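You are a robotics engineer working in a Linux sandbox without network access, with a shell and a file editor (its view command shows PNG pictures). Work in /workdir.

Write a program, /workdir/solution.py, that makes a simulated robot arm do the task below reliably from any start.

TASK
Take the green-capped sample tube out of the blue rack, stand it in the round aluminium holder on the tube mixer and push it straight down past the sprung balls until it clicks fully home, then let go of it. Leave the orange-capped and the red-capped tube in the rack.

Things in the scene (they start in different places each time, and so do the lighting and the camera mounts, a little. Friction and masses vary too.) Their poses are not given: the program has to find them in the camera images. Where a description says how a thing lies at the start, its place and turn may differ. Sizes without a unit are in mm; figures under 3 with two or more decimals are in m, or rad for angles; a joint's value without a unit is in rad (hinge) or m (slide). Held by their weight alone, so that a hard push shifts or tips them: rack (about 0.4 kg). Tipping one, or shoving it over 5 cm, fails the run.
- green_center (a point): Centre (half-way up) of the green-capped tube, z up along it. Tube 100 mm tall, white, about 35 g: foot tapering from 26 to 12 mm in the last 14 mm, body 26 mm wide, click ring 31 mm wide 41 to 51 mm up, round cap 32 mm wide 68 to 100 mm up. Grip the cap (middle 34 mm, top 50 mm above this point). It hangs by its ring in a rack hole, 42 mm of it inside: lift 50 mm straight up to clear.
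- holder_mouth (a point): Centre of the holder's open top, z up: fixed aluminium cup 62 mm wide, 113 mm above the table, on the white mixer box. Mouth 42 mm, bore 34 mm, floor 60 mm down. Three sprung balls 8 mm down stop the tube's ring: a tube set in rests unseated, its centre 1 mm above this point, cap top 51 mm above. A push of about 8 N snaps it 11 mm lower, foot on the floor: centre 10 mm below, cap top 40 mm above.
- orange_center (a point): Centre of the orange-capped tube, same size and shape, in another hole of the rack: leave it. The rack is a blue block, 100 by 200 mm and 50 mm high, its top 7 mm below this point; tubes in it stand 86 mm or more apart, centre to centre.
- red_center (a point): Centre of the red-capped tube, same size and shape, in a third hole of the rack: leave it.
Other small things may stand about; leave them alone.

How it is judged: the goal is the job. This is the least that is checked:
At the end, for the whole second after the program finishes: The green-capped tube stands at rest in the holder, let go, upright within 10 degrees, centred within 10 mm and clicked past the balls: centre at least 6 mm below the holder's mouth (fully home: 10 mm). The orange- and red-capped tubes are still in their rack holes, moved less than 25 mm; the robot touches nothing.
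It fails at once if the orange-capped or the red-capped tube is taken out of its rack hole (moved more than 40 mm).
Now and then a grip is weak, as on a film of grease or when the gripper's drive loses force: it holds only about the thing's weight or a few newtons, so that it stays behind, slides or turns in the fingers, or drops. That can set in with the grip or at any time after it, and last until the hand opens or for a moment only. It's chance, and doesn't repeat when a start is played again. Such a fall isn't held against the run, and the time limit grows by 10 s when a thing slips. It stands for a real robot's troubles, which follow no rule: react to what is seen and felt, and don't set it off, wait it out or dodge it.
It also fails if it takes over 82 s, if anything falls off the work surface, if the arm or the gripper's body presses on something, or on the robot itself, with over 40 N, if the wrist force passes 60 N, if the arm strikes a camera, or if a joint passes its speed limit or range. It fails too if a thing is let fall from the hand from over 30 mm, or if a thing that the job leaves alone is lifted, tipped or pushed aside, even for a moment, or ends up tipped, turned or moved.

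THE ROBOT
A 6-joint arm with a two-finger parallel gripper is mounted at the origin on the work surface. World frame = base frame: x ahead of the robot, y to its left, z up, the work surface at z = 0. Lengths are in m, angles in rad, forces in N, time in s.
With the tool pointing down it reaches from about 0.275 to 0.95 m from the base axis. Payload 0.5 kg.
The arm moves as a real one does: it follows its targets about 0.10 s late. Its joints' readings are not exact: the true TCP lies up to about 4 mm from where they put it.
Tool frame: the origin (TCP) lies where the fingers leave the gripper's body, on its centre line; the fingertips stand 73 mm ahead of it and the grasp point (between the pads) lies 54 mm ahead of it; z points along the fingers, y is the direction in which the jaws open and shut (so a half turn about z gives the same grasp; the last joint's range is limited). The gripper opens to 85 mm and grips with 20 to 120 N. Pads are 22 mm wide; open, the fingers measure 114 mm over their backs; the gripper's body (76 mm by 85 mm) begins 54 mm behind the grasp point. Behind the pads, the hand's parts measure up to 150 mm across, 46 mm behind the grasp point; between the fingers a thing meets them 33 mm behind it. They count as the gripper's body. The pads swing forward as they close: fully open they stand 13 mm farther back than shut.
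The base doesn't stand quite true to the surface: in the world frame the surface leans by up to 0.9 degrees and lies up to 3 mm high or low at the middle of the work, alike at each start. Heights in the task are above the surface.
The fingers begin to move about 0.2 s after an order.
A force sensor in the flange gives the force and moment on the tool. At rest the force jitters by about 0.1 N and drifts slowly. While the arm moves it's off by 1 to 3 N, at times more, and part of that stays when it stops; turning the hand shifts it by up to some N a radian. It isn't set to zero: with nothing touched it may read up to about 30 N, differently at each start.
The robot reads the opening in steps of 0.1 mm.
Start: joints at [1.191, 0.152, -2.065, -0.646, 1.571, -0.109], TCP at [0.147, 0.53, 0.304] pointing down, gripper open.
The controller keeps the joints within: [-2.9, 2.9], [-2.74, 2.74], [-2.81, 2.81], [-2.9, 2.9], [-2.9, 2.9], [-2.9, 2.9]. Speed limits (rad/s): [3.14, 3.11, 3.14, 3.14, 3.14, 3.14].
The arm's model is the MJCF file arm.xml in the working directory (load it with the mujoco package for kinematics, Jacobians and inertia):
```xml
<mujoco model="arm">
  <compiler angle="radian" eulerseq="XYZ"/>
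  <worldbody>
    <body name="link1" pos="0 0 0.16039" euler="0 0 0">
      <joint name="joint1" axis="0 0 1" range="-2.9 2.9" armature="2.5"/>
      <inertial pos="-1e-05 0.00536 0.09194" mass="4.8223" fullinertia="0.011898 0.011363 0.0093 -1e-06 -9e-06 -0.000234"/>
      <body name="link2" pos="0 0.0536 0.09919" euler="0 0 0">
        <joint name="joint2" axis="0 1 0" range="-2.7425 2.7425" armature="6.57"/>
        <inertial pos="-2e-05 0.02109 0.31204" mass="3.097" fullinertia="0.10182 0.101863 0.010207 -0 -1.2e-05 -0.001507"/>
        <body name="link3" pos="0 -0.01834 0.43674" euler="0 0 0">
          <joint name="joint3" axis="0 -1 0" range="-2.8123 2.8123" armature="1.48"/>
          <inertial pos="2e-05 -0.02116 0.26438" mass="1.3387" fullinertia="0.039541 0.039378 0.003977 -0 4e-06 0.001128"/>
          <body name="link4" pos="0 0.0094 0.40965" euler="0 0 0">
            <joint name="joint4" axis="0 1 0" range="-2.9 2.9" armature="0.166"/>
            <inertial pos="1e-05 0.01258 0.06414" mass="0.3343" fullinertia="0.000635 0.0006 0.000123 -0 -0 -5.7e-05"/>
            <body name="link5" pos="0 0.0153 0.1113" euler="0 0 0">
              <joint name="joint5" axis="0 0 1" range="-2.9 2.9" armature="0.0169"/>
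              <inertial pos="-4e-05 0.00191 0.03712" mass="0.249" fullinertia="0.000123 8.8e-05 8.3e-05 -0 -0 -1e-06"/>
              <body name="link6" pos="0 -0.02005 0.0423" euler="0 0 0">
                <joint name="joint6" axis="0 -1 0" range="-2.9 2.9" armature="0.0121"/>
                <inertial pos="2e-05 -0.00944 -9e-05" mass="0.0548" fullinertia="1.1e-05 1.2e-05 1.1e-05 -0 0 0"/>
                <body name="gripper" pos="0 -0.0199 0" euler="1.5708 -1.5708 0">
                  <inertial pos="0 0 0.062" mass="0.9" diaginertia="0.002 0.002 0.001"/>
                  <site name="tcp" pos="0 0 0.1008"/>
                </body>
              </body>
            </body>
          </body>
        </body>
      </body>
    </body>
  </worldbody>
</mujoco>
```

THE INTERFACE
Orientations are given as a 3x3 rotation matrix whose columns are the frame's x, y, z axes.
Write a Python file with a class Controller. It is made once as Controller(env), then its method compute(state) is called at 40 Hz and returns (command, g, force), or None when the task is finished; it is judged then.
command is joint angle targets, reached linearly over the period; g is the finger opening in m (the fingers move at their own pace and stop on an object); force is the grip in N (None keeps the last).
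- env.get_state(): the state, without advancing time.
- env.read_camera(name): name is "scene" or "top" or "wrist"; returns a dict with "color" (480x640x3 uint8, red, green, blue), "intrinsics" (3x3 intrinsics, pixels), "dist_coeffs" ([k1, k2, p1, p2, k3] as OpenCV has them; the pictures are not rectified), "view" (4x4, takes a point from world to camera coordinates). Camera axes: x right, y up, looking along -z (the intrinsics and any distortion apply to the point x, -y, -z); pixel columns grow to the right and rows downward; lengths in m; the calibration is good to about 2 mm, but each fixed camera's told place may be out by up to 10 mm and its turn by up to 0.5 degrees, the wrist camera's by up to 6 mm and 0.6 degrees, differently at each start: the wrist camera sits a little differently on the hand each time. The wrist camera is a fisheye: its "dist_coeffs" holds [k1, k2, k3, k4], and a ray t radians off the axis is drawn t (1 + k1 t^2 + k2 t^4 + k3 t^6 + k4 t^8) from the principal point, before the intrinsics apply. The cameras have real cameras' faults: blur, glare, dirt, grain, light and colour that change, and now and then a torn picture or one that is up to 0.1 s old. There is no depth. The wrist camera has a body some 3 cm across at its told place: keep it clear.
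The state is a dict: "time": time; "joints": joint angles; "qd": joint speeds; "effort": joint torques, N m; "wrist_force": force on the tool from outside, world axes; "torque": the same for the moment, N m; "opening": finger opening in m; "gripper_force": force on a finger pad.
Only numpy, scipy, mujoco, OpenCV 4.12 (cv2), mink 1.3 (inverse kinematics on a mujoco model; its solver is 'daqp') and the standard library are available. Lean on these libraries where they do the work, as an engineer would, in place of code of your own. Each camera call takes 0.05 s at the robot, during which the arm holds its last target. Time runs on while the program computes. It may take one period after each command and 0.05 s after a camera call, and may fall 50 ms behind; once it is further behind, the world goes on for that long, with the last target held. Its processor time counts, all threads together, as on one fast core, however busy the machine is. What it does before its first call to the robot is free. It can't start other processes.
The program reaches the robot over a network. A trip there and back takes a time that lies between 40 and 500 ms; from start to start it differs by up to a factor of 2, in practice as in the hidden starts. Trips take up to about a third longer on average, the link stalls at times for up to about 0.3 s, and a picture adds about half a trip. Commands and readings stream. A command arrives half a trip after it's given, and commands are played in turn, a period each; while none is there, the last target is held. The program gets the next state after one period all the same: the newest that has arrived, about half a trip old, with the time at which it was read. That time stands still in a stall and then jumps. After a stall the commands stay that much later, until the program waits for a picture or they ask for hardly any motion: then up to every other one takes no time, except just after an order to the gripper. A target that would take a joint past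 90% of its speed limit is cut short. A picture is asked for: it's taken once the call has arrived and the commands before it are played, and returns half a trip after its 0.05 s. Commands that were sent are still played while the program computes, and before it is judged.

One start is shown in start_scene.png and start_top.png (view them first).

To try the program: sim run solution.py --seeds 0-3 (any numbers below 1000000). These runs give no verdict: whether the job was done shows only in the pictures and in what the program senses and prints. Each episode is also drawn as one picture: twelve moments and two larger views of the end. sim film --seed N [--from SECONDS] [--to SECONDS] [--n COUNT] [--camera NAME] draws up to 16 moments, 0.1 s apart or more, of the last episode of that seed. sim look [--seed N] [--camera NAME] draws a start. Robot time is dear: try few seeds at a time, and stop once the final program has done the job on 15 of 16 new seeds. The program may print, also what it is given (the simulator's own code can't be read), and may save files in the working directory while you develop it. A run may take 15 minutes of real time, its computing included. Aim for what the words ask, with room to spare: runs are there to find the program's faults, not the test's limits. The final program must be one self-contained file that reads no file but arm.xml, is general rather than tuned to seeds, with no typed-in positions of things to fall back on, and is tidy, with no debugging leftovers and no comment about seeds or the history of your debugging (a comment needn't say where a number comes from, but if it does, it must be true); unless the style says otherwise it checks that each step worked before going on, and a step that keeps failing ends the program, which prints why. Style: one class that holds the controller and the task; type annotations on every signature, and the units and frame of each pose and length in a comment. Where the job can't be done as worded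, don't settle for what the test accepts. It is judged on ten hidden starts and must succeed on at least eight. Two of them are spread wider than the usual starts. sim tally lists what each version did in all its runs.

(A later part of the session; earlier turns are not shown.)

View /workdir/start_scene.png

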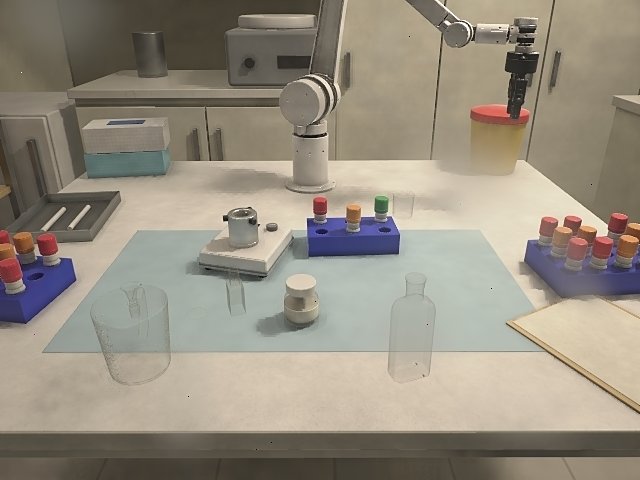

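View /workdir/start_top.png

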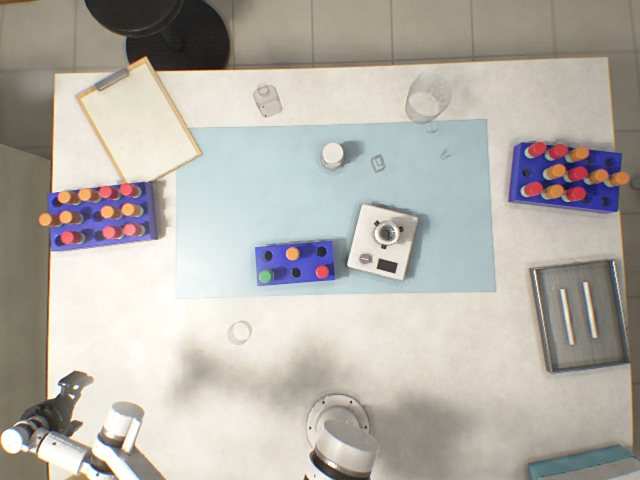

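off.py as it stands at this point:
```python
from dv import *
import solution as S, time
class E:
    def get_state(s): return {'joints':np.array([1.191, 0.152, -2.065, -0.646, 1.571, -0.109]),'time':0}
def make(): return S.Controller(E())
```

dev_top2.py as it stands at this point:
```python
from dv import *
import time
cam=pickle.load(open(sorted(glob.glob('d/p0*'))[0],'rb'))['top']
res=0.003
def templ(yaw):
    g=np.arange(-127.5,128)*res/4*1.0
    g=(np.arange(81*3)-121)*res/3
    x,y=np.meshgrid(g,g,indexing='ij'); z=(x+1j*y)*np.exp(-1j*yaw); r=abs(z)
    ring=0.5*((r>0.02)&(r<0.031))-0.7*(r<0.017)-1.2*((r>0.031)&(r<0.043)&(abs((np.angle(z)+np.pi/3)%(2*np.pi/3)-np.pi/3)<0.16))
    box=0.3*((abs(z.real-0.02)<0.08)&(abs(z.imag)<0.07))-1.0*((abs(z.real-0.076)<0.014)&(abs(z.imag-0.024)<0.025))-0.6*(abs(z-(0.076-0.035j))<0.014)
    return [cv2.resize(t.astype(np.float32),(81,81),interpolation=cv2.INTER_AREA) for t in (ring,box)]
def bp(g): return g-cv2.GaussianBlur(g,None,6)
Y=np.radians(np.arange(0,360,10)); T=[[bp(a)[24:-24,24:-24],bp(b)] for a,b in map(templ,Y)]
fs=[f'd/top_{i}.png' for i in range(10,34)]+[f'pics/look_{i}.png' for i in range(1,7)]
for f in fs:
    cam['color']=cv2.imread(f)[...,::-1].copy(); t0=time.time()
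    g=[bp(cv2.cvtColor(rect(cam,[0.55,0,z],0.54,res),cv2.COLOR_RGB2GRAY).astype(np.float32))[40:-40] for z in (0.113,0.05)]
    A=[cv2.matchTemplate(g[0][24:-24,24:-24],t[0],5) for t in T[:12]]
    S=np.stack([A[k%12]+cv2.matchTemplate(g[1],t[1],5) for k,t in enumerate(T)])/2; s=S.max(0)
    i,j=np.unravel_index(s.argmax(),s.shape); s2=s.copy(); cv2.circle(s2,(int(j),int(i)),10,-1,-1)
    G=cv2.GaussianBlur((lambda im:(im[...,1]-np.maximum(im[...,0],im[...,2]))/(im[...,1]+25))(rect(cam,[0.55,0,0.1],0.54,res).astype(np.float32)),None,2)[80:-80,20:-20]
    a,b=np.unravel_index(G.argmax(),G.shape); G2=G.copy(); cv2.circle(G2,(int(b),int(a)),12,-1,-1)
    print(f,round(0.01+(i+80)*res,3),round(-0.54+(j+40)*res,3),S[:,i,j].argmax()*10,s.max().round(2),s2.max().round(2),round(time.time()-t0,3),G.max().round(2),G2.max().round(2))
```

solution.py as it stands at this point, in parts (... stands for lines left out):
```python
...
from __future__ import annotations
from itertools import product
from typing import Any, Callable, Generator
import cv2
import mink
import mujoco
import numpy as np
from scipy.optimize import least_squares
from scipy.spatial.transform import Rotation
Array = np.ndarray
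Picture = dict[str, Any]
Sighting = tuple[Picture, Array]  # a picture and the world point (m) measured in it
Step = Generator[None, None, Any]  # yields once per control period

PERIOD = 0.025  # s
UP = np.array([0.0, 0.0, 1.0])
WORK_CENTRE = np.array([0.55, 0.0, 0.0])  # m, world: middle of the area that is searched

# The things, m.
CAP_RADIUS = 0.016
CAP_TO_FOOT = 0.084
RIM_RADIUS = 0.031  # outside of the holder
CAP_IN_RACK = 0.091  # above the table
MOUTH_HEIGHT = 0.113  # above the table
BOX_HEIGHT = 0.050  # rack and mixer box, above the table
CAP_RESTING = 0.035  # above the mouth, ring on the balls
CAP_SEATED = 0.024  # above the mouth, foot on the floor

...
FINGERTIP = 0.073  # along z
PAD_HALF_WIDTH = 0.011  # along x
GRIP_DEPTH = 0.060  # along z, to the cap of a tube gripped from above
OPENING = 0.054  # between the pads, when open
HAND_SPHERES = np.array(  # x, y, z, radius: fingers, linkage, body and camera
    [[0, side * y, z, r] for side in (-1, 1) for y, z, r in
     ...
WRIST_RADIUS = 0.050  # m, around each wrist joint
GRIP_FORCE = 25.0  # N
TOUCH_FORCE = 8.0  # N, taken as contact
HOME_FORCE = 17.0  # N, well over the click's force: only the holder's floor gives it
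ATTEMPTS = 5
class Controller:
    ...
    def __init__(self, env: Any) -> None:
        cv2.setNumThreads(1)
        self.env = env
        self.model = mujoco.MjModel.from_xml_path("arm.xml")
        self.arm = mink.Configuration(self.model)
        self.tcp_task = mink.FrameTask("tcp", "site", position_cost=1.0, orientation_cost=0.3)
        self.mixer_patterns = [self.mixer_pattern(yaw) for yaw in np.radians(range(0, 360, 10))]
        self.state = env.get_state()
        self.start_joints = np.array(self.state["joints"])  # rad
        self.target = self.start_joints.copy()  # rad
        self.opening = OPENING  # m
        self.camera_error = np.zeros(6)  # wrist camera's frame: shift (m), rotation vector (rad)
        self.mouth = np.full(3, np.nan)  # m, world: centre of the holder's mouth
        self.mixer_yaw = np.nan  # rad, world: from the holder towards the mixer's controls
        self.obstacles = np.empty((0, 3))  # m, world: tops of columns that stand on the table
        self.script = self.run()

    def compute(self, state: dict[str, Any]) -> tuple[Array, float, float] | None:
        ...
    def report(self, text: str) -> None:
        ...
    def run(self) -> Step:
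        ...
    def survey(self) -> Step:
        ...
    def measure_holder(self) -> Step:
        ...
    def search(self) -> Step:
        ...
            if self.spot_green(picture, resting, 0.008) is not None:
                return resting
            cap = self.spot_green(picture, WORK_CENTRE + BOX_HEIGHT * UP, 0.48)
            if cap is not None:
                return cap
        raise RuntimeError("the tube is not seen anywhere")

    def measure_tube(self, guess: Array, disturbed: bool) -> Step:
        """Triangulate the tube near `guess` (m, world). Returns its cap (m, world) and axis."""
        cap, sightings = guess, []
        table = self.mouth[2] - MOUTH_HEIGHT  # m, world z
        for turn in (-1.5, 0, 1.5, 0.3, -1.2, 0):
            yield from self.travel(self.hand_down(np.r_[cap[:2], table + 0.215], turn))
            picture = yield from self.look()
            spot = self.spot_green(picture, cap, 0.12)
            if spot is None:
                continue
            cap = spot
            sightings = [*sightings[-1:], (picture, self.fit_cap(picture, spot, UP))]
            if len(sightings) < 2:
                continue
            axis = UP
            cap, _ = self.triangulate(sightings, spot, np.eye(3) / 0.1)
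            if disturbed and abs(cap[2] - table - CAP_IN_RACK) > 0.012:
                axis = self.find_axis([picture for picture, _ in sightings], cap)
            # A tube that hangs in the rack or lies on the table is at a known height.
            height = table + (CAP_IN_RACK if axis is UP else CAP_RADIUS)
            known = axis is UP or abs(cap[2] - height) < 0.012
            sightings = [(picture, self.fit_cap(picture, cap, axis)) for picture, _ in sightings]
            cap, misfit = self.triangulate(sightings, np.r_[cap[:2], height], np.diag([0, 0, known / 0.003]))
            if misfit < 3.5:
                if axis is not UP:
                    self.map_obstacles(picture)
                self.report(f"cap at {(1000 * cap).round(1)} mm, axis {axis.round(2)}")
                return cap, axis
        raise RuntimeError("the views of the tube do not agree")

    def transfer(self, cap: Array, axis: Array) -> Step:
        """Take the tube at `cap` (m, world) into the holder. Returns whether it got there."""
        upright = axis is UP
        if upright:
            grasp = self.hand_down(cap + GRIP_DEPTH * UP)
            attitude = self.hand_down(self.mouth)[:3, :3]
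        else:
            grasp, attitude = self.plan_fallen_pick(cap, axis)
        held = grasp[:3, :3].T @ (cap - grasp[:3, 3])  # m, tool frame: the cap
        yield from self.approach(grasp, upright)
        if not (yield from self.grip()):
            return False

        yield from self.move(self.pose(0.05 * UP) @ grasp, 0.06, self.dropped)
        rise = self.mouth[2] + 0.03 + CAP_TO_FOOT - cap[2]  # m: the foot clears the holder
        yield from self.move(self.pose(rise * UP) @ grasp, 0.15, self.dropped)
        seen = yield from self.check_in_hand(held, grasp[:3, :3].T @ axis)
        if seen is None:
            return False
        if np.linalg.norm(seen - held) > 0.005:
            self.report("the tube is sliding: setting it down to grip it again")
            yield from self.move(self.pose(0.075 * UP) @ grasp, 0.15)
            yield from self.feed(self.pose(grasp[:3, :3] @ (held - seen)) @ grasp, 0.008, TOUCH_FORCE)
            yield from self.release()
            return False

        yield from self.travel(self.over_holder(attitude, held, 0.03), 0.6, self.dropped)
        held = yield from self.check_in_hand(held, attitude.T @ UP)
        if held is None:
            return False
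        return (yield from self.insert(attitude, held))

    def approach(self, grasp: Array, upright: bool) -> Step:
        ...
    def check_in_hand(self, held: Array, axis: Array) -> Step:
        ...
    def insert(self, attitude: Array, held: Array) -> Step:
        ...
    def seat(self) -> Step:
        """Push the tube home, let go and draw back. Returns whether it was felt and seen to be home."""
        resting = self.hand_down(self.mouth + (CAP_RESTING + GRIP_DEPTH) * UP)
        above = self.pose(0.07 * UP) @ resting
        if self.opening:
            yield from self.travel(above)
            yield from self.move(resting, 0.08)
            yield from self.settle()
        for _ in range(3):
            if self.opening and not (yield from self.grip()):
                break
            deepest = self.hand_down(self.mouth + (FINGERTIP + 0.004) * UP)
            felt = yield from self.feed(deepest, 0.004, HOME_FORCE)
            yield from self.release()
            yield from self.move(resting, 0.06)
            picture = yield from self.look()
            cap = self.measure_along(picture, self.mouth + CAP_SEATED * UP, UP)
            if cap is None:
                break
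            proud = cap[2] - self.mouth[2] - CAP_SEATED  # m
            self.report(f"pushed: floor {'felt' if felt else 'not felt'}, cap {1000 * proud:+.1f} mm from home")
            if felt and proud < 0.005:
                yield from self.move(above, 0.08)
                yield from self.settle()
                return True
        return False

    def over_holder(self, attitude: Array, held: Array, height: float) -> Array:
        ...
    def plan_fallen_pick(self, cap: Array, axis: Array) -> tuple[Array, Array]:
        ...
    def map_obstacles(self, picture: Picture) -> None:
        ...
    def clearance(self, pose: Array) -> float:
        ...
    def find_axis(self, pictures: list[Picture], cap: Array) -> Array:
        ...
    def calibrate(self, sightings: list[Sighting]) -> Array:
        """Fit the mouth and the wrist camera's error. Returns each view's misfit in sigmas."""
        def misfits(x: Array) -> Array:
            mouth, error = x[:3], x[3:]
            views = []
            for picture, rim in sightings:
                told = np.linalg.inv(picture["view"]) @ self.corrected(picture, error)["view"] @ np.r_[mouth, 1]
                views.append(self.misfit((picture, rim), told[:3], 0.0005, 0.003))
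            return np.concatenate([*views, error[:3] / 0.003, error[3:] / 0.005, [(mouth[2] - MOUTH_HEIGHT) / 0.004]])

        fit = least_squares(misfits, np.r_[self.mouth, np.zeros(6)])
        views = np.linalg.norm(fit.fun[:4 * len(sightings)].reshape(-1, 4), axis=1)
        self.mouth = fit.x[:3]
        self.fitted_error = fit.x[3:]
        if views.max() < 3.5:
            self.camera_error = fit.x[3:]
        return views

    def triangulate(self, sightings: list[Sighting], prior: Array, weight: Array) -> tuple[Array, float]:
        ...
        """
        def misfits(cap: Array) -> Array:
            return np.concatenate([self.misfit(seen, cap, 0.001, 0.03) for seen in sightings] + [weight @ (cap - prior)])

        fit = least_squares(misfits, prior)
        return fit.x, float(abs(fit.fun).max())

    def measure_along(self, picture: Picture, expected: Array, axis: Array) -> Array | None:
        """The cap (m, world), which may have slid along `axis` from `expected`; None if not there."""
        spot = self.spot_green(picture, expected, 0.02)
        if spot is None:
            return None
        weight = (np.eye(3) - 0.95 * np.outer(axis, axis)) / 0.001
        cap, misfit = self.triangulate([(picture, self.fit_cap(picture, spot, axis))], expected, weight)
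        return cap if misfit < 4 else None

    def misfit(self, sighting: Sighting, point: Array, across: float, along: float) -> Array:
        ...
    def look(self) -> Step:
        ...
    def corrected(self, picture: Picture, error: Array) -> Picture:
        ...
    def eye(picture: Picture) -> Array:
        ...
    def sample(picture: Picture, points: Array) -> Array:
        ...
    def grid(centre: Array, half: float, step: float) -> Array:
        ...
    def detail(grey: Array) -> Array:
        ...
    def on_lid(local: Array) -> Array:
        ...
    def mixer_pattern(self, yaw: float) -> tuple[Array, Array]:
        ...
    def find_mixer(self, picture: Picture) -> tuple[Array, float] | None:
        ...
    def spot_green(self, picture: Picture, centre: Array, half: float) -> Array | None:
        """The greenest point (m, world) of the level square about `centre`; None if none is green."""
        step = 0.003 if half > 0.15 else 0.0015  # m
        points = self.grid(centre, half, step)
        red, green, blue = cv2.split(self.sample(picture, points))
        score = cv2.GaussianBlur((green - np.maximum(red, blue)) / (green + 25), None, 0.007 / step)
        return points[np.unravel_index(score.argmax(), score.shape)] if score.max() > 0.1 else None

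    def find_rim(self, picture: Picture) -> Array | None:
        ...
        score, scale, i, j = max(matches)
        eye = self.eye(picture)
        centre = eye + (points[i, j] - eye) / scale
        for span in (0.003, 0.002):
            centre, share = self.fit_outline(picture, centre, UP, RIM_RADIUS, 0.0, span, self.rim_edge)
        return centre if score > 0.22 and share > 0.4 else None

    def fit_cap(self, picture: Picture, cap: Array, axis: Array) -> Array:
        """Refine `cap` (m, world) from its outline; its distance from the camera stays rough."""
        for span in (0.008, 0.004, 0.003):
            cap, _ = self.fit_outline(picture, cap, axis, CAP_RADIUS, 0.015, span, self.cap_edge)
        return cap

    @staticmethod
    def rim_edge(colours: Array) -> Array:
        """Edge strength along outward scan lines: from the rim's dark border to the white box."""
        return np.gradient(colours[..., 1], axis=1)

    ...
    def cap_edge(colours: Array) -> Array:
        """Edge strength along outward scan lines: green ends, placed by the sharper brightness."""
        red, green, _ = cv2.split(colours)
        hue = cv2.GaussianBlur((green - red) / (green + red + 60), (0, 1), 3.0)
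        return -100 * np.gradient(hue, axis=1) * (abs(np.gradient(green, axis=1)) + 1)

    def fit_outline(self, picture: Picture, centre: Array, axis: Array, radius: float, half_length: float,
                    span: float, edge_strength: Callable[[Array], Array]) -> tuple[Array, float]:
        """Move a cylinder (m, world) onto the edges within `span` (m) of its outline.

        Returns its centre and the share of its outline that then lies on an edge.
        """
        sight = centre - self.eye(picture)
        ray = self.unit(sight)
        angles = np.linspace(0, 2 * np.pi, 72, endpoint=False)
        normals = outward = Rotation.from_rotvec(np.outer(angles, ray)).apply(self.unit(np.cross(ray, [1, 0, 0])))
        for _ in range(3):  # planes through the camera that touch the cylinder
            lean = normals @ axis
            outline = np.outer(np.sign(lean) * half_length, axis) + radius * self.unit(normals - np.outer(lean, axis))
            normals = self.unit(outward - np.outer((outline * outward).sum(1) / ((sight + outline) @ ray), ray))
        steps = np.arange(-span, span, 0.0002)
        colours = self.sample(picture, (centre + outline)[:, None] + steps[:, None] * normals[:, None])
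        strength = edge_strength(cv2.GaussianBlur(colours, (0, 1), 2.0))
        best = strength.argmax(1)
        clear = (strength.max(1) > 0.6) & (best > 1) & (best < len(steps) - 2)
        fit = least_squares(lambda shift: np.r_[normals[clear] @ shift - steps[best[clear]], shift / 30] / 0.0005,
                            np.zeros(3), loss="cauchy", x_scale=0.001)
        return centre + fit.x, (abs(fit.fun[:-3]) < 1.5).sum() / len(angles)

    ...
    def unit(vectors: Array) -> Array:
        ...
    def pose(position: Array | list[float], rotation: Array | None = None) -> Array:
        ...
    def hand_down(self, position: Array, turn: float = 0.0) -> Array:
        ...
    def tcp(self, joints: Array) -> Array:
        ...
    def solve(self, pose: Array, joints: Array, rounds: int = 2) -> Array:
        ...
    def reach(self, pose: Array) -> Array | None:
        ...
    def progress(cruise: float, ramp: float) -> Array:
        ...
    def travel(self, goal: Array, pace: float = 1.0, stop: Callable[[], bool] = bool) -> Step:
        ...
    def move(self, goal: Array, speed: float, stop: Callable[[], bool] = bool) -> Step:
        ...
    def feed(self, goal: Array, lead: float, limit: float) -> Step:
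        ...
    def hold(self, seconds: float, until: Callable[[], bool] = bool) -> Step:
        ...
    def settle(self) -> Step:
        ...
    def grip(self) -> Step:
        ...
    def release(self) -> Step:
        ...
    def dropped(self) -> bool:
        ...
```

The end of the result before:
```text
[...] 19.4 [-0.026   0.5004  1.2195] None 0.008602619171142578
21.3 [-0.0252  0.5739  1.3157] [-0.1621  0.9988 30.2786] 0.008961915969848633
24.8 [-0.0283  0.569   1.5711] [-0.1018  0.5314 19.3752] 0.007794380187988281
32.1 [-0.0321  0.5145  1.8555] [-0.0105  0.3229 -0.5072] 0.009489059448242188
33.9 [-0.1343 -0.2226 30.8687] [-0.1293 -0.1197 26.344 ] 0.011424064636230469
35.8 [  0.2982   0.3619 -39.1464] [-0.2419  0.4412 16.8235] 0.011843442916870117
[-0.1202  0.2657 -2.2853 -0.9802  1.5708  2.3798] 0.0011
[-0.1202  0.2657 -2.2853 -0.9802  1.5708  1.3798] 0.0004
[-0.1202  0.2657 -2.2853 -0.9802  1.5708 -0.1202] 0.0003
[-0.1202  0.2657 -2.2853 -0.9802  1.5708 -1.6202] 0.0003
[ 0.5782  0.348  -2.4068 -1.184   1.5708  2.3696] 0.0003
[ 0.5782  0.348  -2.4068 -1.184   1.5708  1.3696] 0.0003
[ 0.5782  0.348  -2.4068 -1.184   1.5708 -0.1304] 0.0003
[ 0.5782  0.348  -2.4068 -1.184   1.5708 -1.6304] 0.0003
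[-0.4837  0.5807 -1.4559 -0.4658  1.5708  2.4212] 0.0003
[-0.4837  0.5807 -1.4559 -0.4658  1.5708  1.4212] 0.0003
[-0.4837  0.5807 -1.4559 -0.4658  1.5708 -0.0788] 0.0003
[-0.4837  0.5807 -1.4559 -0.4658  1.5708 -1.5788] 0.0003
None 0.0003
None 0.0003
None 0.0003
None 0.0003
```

```bash
cd /workdir; python - <<'E'
from off import *
rows=[]
for f in ['d/r_1799220253.pkl','d/r_1799220412.pkl']:
    p,l,v=pickle.load(open(f,'rb'))
    A=[];B=[];C=[]
    for q in p[6:]:
        im=cv2.resize(q['color'][225:315,275:365],(240,240),interpolation=2).astype(np.float32); r,g,b=cv2.split(im)
        A.append(np.uint8(im[...,::-1]))
        B.append(cv2.applyColorMap(np.uint8(np.clip((g-r)/(g+r+20)*400,0,255)),cv2.COLORMAP_JET))
        C.append(cv2.applyColorMap(np.uint8(np.clip(np.minimum(g-r,g-0.6*b-0.4*r)/(g+15)*400,0,255)),cv2.COLORMAP_JET))
    rows+=[np.hstack(A),np.hstack(B),np.hstack(C)]
cv2.imwrite('m.png',np.vstack(rows))
E
```

View /workdir/m.png

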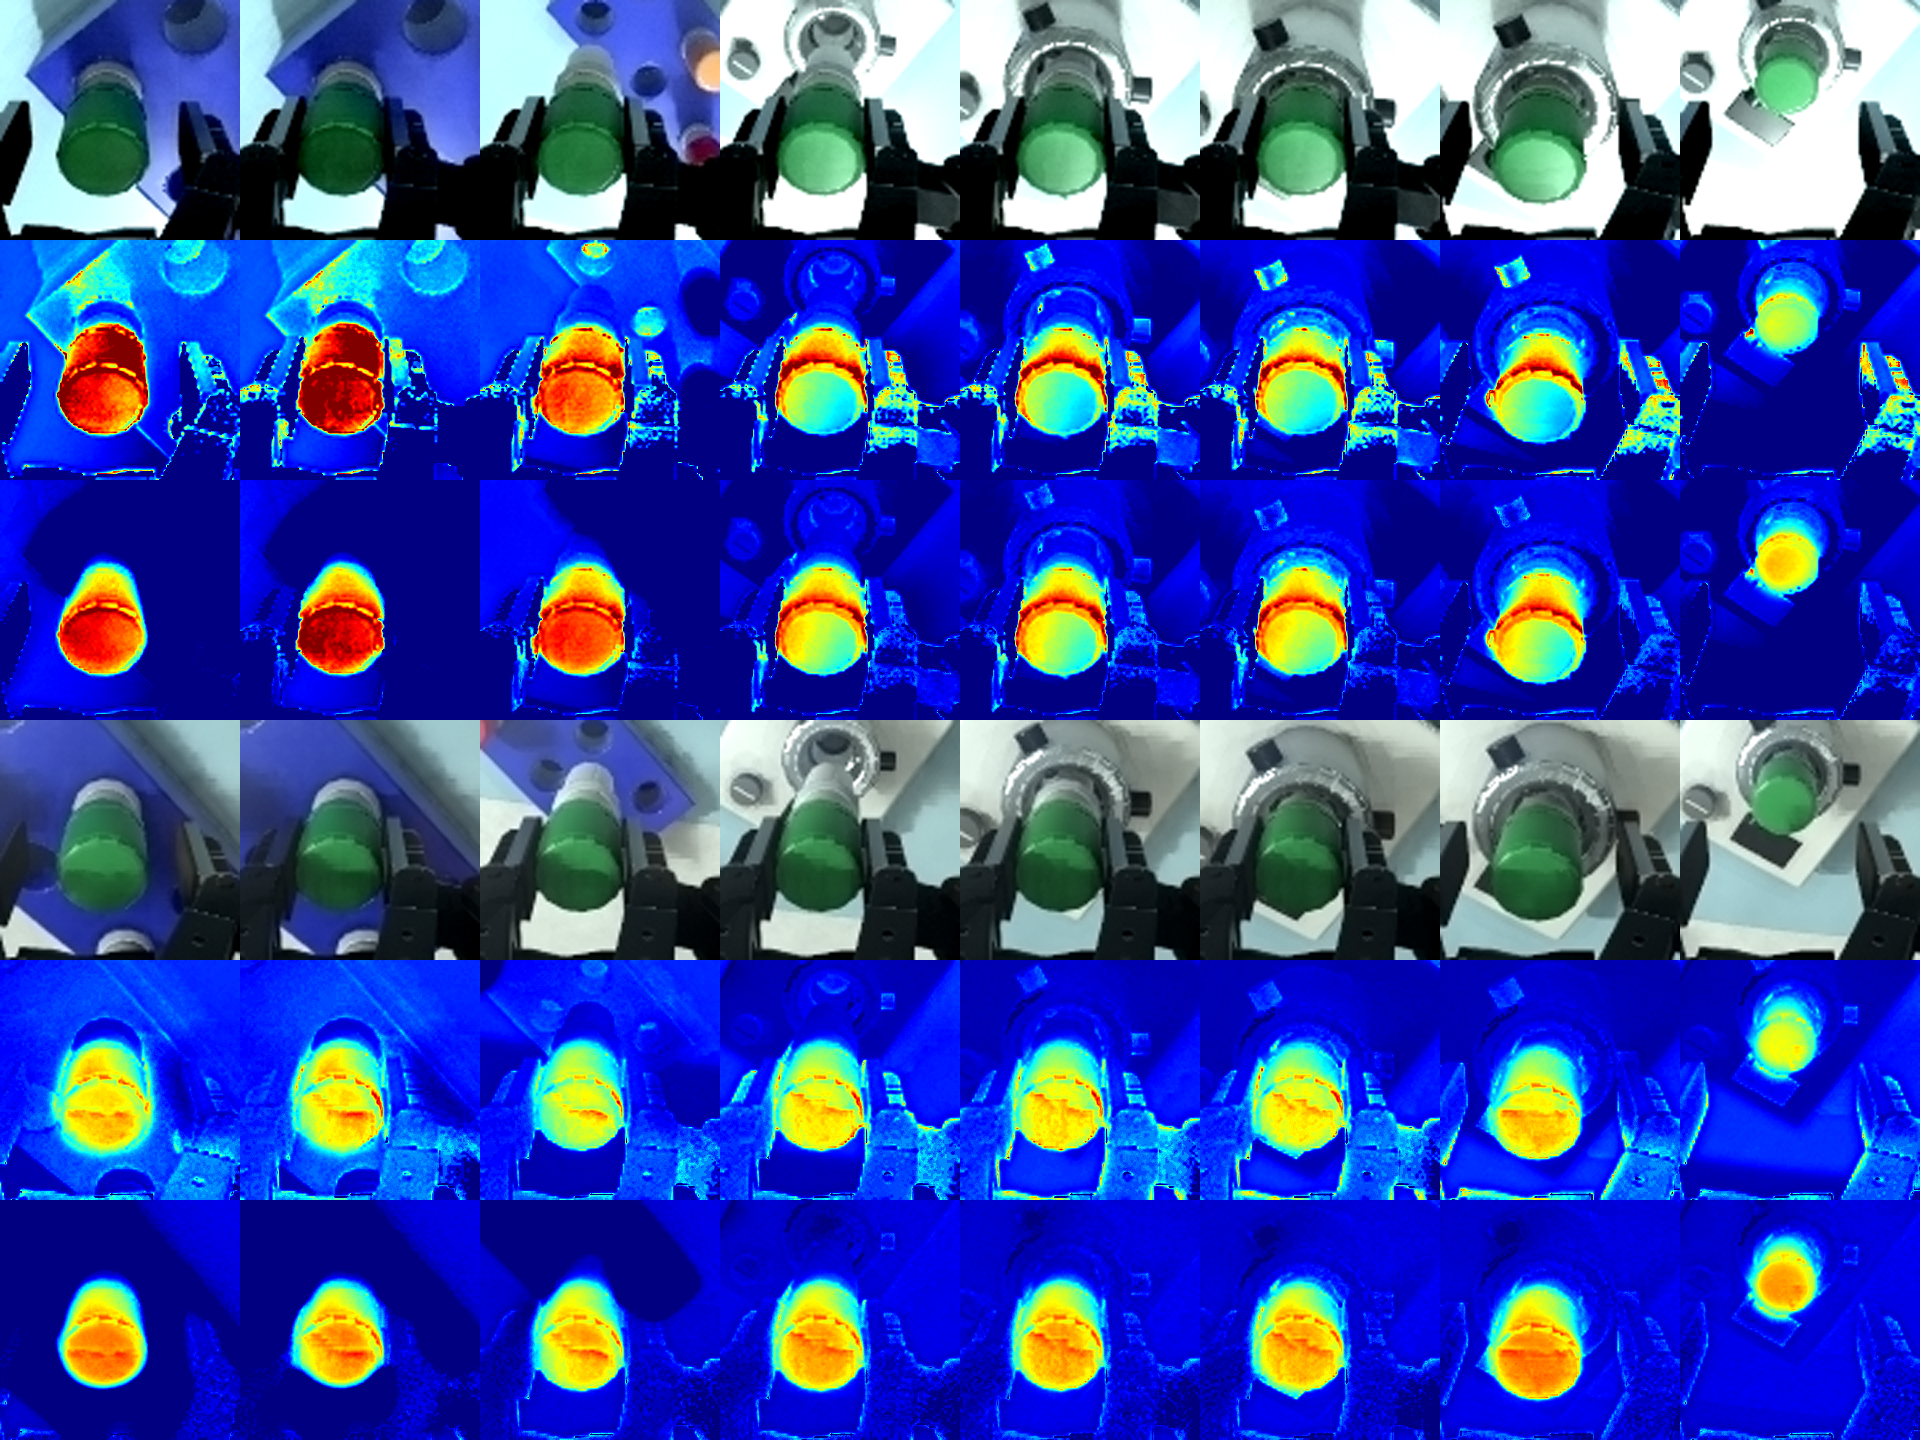

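```bash
cd /workdir; python - <<'E'
s=open('solution.py').read()
def rep(a,b):
    global s
    assert s.count(a)==1,(s.count(a),a); s=s.replace(a,b)
rep('''        spot = self.spot_green(picture, expected, 0.02)
        if spot is None:
            return None
        weight = (np.eye(3) - 0.95 * np.outer(axis, axis)) / 0.001
        cap, misfit = self.triangulate([(picture, self.fit_cap(picture, spot, axis))], expected, weight)
''','''        seen = self.fit_cap(picture, expected, axis, np.outer(np.arange(-0.03, 0.03, 0.002), axis))
        if seen is None:
            return None
        weight = (np.eye(3) - 0.95 * np.outer(axis, axis)) / 0.001
        cap, misfit = self.triangulate([(picture, seen)], expected, weight)
''')
rep('''    def fit_cap(self, picture: Picture, cap: Array, axis: Array) -> Array:
        """Refine `cap` (m, world) from its outline; its distance from the camera stays rough."""
        for span in (0.008, 0.004, 0.003):
            cap, _ = self.fit_outline(picture, cap, axis, CAP_RADIUS, 0.015, span, self.cap_edge)
        return cap
''','''    def fit_cap(self, picture: Picture, guess: Array, axis: Array, shifts: Array) -> Array | None:
        """The cap (m, world) from its outline, tried at `shifts` (m) from `guess`; None if not there.

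        Its direction from the camera is accurate, its distance only rough.
        """
        outline, normals = self.outline(picture, guess, axis, CAP_RADIUS, CAP_HALF_LENGTH)
        inside, outside = (self.greenness(self.sample(picture, shifts[:, None] + outline + gap * normals))
                           for gap in (-0.003, 0.003))
        scores = (inside.clip(0, 0.25) - outside.clip(0, 0.25)).mean(1)
        if scores.max() < 0.04:
            return None
        cap = guess + shifts[scores.argmax()]
        for span in (0.004, 0.003):
            cap, _ = self.fit_outline(picture, cap, axis, CAP_RADIUS, CAP_HALF_LENGTH, span, self.cap_edge)
        return cap

    @staticmethod
    def greenness(colours: Array) -> Array:
        """About 0.3 on the cap, in light or shade, and under 0.1 on everything else."""
        red, green, blue = cv2.split(colours)
        return (green - np.maximum(red, 0.8 * blue + 0.2 * red)) / (green + 25)
''')
rep('''        red, green, blue = cv2.split(self.sample(picture, points))
        score = cv2.GaussianBlur((green - np.maximum(red, blue)) / (green + 25), None, 0.007 / step)
        return points[np.unravel_index(score.argmax(), score.shape)] if score.max() > 0.1 else None
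''','''        score = cv2.GaussianBlur(self.greenness(self.sample(picture, points)), None, 0.007 / step)
        return points[np.unravel_index(score.argmax(), score.shape)] if score.max() > 0.14 else None
''')
rep("hue = cv2.GaussianBlur((green - red) / (green + red + 60), (0, 1), 3.0)","hue = cv2.GaussianBlur(np.minimum((green - red) / (green + red + 60), 0.3), (0, 1), 3.0)")
a=s.index('        sight = centre - self.eye(picture)\n'); b=s.index('        steps = np.arange(-span')
body=s[a:b]
s=s[:a]+"        outline, normals = self.outline(picture, centre, axis, radius, half_length)\n"+s[b:]
rep("(centre + outline)[:, None] + steps","outline[:, None] + steps")
rep("/ len(angles)\n",'''/ len(outline)

    def outline(self, picture: Picture, centre: Array, axis: Array, radius: float,
                half_length: float) -> tuple[Array, Array]:
        """Points (m, world) on a cylinder's outline in the picture, and their outward normals."""
'''+body.replace("outline","edge")+"        return centre + edge, normals\n")
rep("CAP_TO_FOOT = 0.084\n","CAP_HALF_LENGTH = 0.015  # less its bevels\nCAP_TO_FOOT = 0.084\n")
a=s.index("        cap, sightings = guess, []"); b=s.index("            if misfit < 3.5:\n                if axis")
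s=s[:a]+'''        cap, pictures = guess, []
        table = self.mouth[2] - MOUTH_HEIGHT  # m, world z
        shifts = self.grid(np.zeros(3), 0.012, 0.002).reshape(-1, 3)
        for turn in (-1.5, 0, 1.5, 0.3, -1.2, 0):
            over = cap[:2] * max(1, 0.36 / np.linalg.norm(cap[:2]))  # not too near the base
            yield from self.travel(self.hand_down(np.r_[over, table + 0.215], turn))
            picture = yield from self.look()
            spot = self.spot_green(picture, cap, 0.12)
            if spot is None:
                continue
            cap = spot
            spots = [*spots[-1:], (picture, spot)]
            if len(spots) < 2:
                continue
            pictures = [picture for picture, _ in spots]
            axis, height = UP, table + CAP_IN_RACK  # m, world z: where the cap is expected
            cap, _ = self.triangulate(spots, spot, np.diag([0, 0, 1 / 0.1 if disturbed else 1 / 0.001]))
            if disturbed and abs(cap[2] - height) > 0.018:
                axis, height = self.find_axis(pictures, cap), table + CAP_RADIUS
            sightings = [(picture, self.fit_cap(picture, cap, axis, shifts)) for picture in pictures]
            if any(seen is None for _, seen in sightings):
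                continue
            trust = 1 / 0.003 if abs(cap[2] - height) <= 0.018 else 0  # else it lies on something
            cap, misfit = self.triangulate(sightings, np.r_[cap[:2], height], np.diag([0, 0, trust]))
'''.replace("cap, pictures = guess, []","cap, spots = guess, []")+s[b:]
rep("        self.fitted_error = fit.x[3:]\n","")
open('solution.py','w').write(s)
E
cat > off1.py <<'E'
from off import *
c=make()
sh=c.grid(np.zeros(3), 0.012, 0.002).reshape(-1, 3)
for f in ['d/r_1799220253.pkl','d/r_1799220412.pkl']:
    p,l,v=pickle.load(open(f,'rb')); c.mouth=v['mouth'].copy(); c.camera_error=v['camera_error']
    for q in p[6:]:
        P=c.corrected(q,c.camera_error); T=fk(q['state']['joints']); e=T[:3,3]-[0,0,0.06]
        t=time.time(); a=c.measure_along(P,e,S.UP); t=time.time()-t; b=c.measure_along(P,c.mouth+[0,0,0.024],S.UP)
        print(round(q['state']['time'],1), None if a is None else (a-e)*1000, None if b is None else (b-c.mouth-[0,0,0.024])*1000,t)
H=[[0.485,-0.1375,0.113],[0.55,-0.155,0.113],[0.4825,0.2025,0.113]];C=[[0.5775,0.16,0.091],[0.4275,0.05,0.091],[0.415,-0.215,0.091]]
for f,h,cc in zip(sorted(glob.glob('d/p1*')),H,C):
    p,l=pickle.load(open(f,'rb')); c.mouth=np.array(h); c.camera_error*=0
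    print(c.calibrate([(p[k],c.find_rim(p[k])) for k in (3,4,7)]),c.mouth)
    Ps=[c.corrected(q,c.camera_error) for q in p[8:12]]; sp=[(P,c.spot_green(P,np.array(cc),0.12)) for P in Ps]
    for i,j in ((0,1),(1,2),(0,2),(1,3)):
        x,m=c.triangulate([sp[i],sp[j]],sp[i][1],np.diag([0,0,10]))
        y,n=c.triangulate([(Ps[k],c.fit_cap(Ps[k],np.r_[x[:2],0.091],S.UP,sh)) for k in (i,j)],x,np.zeros((3,3)))
        print(x,round(m,1),y,round(n,1))
cam=pickle.load(open(sorted(glob.glob('d/p0*'))[0],'rb'))['top']; out=[]
for f in [f'd/top_{i}.png' for i in range(10,34)]:
    cam['color']=cv2.imread(f)[...,::-1].copy()
    G=cv2.GaussianBlur(c.greenness(c.sample(cam,c.grid(S.WORK_CENTRE+[0,0,.09],0.48,0.003))),None,7/3)
    a,b=np.unravel_index(G.argmax(),G.shape); G2=G.copy(); cv2.circle(G2,(int(b),int(a)),12,-1,-1); out.append((round(float(G.max()),2),round(float(G2.max()),2)))
print(out)
for f in sorted(glob.glob('d/p1*')):
    p,l=pickle.load(open(f,'rb')); out=[]
    for cam in p[2:12]:
        G=cv2.GaussianBlur(c.greenness(c.sample(cam,c.grid(S.WORK_CENTRE+[0,0,.05],0.48,0.003))),None,7/3)
        a,b=np.unravel_index(G.argmax(),G.shape); G2=G.copy(); cv2.circle(G2,(int(b),int(a)),25,-1,-1); out.append((round(float(G.max()),2),round(float(G2.max()),2)))
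    print(out)
E
python off1.py
```

```text
15.6 [-0.0628  0.2098  2.9947] None 0.006815910339355469
17.6 [-0.1079  0.4673  2.7772] None 0.0055997371673583984
20.8 [-0.1203  0.5257  3.0763] None 0.005255937576293945
23.0 [-0.1148  0.4767  3.1429] None 0.00513458251953125
26.6 [-0.1228  0.501   3.6309] [-0.1967  0.51   21.1792] 0.005237579345703125
34.6 [-0.1273  0.4976  3.4475] [-0.0471  0.2096 -1.0753] 0.004731655120849609
36.5 [-0.1936  0.8134  8.3071] [-0.1743  0.8171  3.0226] 0.005257844924926758
38.6 [  0.0241   0.7235 -29.111 ] [-0.1356  0.4303  2.2012] 0.005288839340209961
14.4 [-0.0136 -0.0434  1.5944] None 0.006114482879638672
16.2 [-0.0256  0.4187  0.5475] None 0.00547480583190918
19.4 [-0.0258  0.513   1.1441] None 0.00489354133605957
21.3 [-0.0256  0.5369  1.2424] None 0.005402326583862305
24.8 [-0.0277  0.5732  1.472 ] [-0.1009  0.4877 19.1467] 0.005495786666870117
32.1 [-0.0319  0.5128  1.831 ] [-0.0083  0.4131 -0.6049] 0.0060367584228515625
33.9 [-0.0426  0.8898  6.4697] [-0.0289  0.974   3.1259] 0.0051271915435791016
35.8 [  0.1488   1.0392 -30.7215] [-0.0219  1.3568  4.1204] 0.0065157413482666016
[0.5758 0.6542 0.3733] [ 0.4976 -0.1385  0.1098]
[0.5906 0.1643 0.104 ] 0.9 [0.5922 0.1632 0.091 ] 0.4
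[0.5908 0.165  0.1071] 0.6 [0.5912 0.1629 0.0926] 1.0
[0.5912 0.1635 0.1034] 0.5 [0.592  0.1631 0.0905] 0.5
[0.5908 0.165  0.107 ] 0.6 [0.59   0.1633 0.0877] 0.6
[0.9564 1.3588 0.9262] [ 0.543  -0.1579  0.1104]
[0.4215 0.0494 0.1003] 0.3 [0.4219 0.0488 0.0938] 0.5
[0.4221 0.0489 0.1043] 0.7 [0.4203 0.0479 0.0903] 0.5
[0.4215 0.0478 0.1035] 0.5 [0.4208 0.0491 0.0946] 0.6
[0.4228 0.0491 0.1049] 0.5 [0.4204 0.0482 0.0906] 0.6
[1.1346 1.4453 1.0506] [0.4869 0.1879 0.1136]
[ 0.4171 -0.2315  0.1028] 0.5 [ 0.4194 -0.2316  0.0921] 0.2
[ 0.4166 -0.2315  0.1049] 0.7 [ 0.4181 -0.2318  0.0906] 0.5
[ 0.4167 -0.2325  0.1044] 0.8 [ 0.4186 -0.2317  0.0922] 0.9
[ 0.4175 -0.2313  0.1061] 0.5 [ 0.4185 -0.2318  0.0912] 0.4
[(0.28, 0.01), (0.25, 0.03), (0.3, 0.01), (0.3, 0.03), (0.25, 0.02), (0.29, 0.02), (0.29, 0.03), (0.32, 0.01), (0.29, 0.01), (0.29, 0.01), (0.24, 0.03), (0.31, 0.02), (0.3, 0.01), (0.3, 0.05), (0.36, 0.06), (0.28, 0.02), (0.26, 0.01), (0.31, 0.04), (0.3, 0.02), (0.34, 0.05), (0.29, 0.02), (0.3, 0.02), (0.32, 0.04), (0.32, 0.03)]
[(0.49, 0.12), (0.52, 0.16), (0.46, 0.13), (0.48, 0.13), (0.1, 0.1), (0.1, 0.1), (0.45, 0.13), (0.4, 0.12), (0.38, 0.11), (0.34, 0.14)]
[(0.34, 0.1), (0.34, 0.1), (0.08, 0.08), (0.3, 0.11), (0.13, 0.1), (0.36, 0.12), (0.38, 0.11), (0.35, 0.13), (0.4, 0.17), (0.37, 0.11)]
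[(0.08, 0.06), (0.07, 0.07), (0.47, 0.13), (0.48, 0.13), (0.53, 0.08), (0.5, 0.5), (0.42, 0.06), (0.46, 0.09), (0.48, 0.07), (0.45, 0.08)]
```

```bash
cd /workdir; cat > ed.py <<'E'
s=open('solution.py').read()
def rep(a,b,n=1):
    global s
    assert s.count(a)==n,(s.count(a),a); s=s.replace(a,b)
def between(a,b,new):
    global s
    i=s.index(a); j=s.index(b,i); s=s[:i]+new+s[j:]
def save(): open('solution.py','w').write(s)
E
python - <<'E'
from ed import *
between("    def measure_tube(","    def transfer(",'''    def measure_tube(self, guess: Array, disturbed: bool) -> Step:
        """Triangulate the tube near `guess` (m, world). Returns its cap (m, world) and axis."""
        table = self.mouth[2] - MOUTH_HEIGHT  # m, world z
        spots: list[Sighting] = []
        for turn in (-1.5, 0, 1.5, 0.3, -1.2, 0):  # rad
            over = guess[:2] * max(1, 0.36 / np.linalg.norm(guess[:2]))  # not too near the base
            yield from self.travel(self.hand_down(np.r_[over, table + 0.215], turn))
            picture = yield from self.look()
            spot = self.spot_green(picture, guess, 0.12)
            if spot is None:
                continue
            guess, spots = spot, [*spots[-1:], (picture, spot)]
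            if len(spots) < 2:
                continue
            pictures = [picture for picture, _ in spots]
            cap, _ = self.triangulate(spots, spot, np.zeros((3, 3)))
            cap = self.locate_cap(pictures, cap, UP, table + CAP_IN_RACK)
            axis = UP
            if disturbed and cap is not None and abs(cap[2] - table - CAP_IN_RACK) > 0.012:
                axis = self.find_axis(pictures, cap)
                cap = self.locate_cap(pictures, cap, axis, table + CAP_RADIUS)
                self.map_obstacles(picture)
            if cap is not None:
                self.report(f"cap at {(1000 * cap).round(1)} mm, axis {axis.round(2)}")
                return cap, axis
        raise RuntimeError("the views of the tube do not agree")

''')
rep('''    def measure_along(''','''    def locate_cap(self, pictures: list[Picture], guess: Array, axis: Array, height: float) -> Array | None:
        """The cap near `guess` (m, world), likely at z = `height`; None if the pictures disagree."""
        shifts = self.grid(np.zeros(3), 0.012, 0.002).reshape(-1, 3)
        sightings = [(picture, self.fit_cap(picture, guess, axis, shifts)) for picture in pictures]
        if any(seen is None for _, seen in sightings):
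            return None
        cap, misfit = self.triangulate(sightings, guess, np.zeros((3, 3)))
        if abs(cap[2] - height) < 0.012:
            cap, _ = self.triangulate(sightings, np.r_[cap[:2], height], np.diag([0, 0, 1 / 0.003]))
        return cap if misfit < 3 else None

    def measure_along(''')
rep("score.max() > 0.14","score.max() > 0.18")
rep("if np.linalg.norm(seen - held) > 0.005:","if (held - seen) @ grasp[:3, :3].T @ axis > 0.004:")
rep("-0.043","-0.041",2)
rep("proud < 0.005","proud < 0.007")
save()
E
cat solution.py wrap.txt > dev.py; sim run dev.py --seeds 40-43
```

```text
seed 40: ran (32.17 s, 0.25 s of it while the program computed)
  peaks (forces smoothed over 0.04 s; joint_speed as a share of its limit): {'wrist_N': 16.21, 'joint_speed': 0.61}
  printed:
    [ 7.4 s] holder at [538.3 200.1 109.9] mm
    [11.6 s] cap at [ 593.3 -119.5   90. ] mm, axis [0. 0. 1.]
    [29.3 s] pushed: floor felt, cap +5.4 mm from home
    [30.6 s] done: the tube is home and let go
    d/r_1799220963.pkl
seed 41: ran (46.94 s, 0.22 s of it while the program computed)
  peaks (forces smoothed over 0.04 s; joint_speed as a share of its limit): {'wrist_N': 17.88, 'joint_speed': 0.61}
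  printed:
    [ 8.6 s] holder at [ 568.1 -196.3  113.7] mm
    [12.7 s] cap at [501.3  51.5  90.4] mm, axis [0. 0. 1.]
    [30.9 s] pushed: floor not felt, cap +12.1 mm from home
    [36.5 s] pushed: floor not felt, cap +12.3 mm from home
    [43.9 s] pushed: floor felt, cap +1.3 mm from home
    [45.3 s] done: the tube is home and let go
    d/r_1799220967.pkl
seed 42: ran (36.34 s, 0.25 s of it while the program computed)
  peaks (forces smoothed over 0.04 s; joint_speed as a share of its limit): {'wrist_N': 15.99, 'joint_speed': 0.61}
  printed:
    [ 8.2 s] holder at [ 492.7 -133.4  111.5] mm
    [12.1 s] cap at [469.6 143.7  87.4] mm, axis [0. 0. 1.]
    [28.9 s] pushed: floor not felt, cap +3.1 mm from home
    [33.5 s] pushed: floor felt, cap +3.1 mm from home
    [34.8 s] done: the tube is home and let go
    d/r_1799220965.pkl
seed 43: ran (29.02 s, 0.24 s of it while the program computed)
  peaks (forces smoothed over 0.04 s; joint_speed as a share of its limit): {'wrist_N': 2.22, 'joint_speed': 0.61}
  printed:
    [14.3 s] holder at [ 562.  -228.2  111.5] mm
    [27.6 s] giving up: the views of the tube do not agree
    d/r_1799220965.pkl
seed 40 drawn, picture: /workdir/pics/film_11_40.png
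seed 41 drawn, picture: /workdir/pics/film_11_41.png
seed 42 drawn, picture: /workdir/pics/film_11_42.png
seed 43 drawn, picture: /workdir/pics/film_11_43.png
4 run
```

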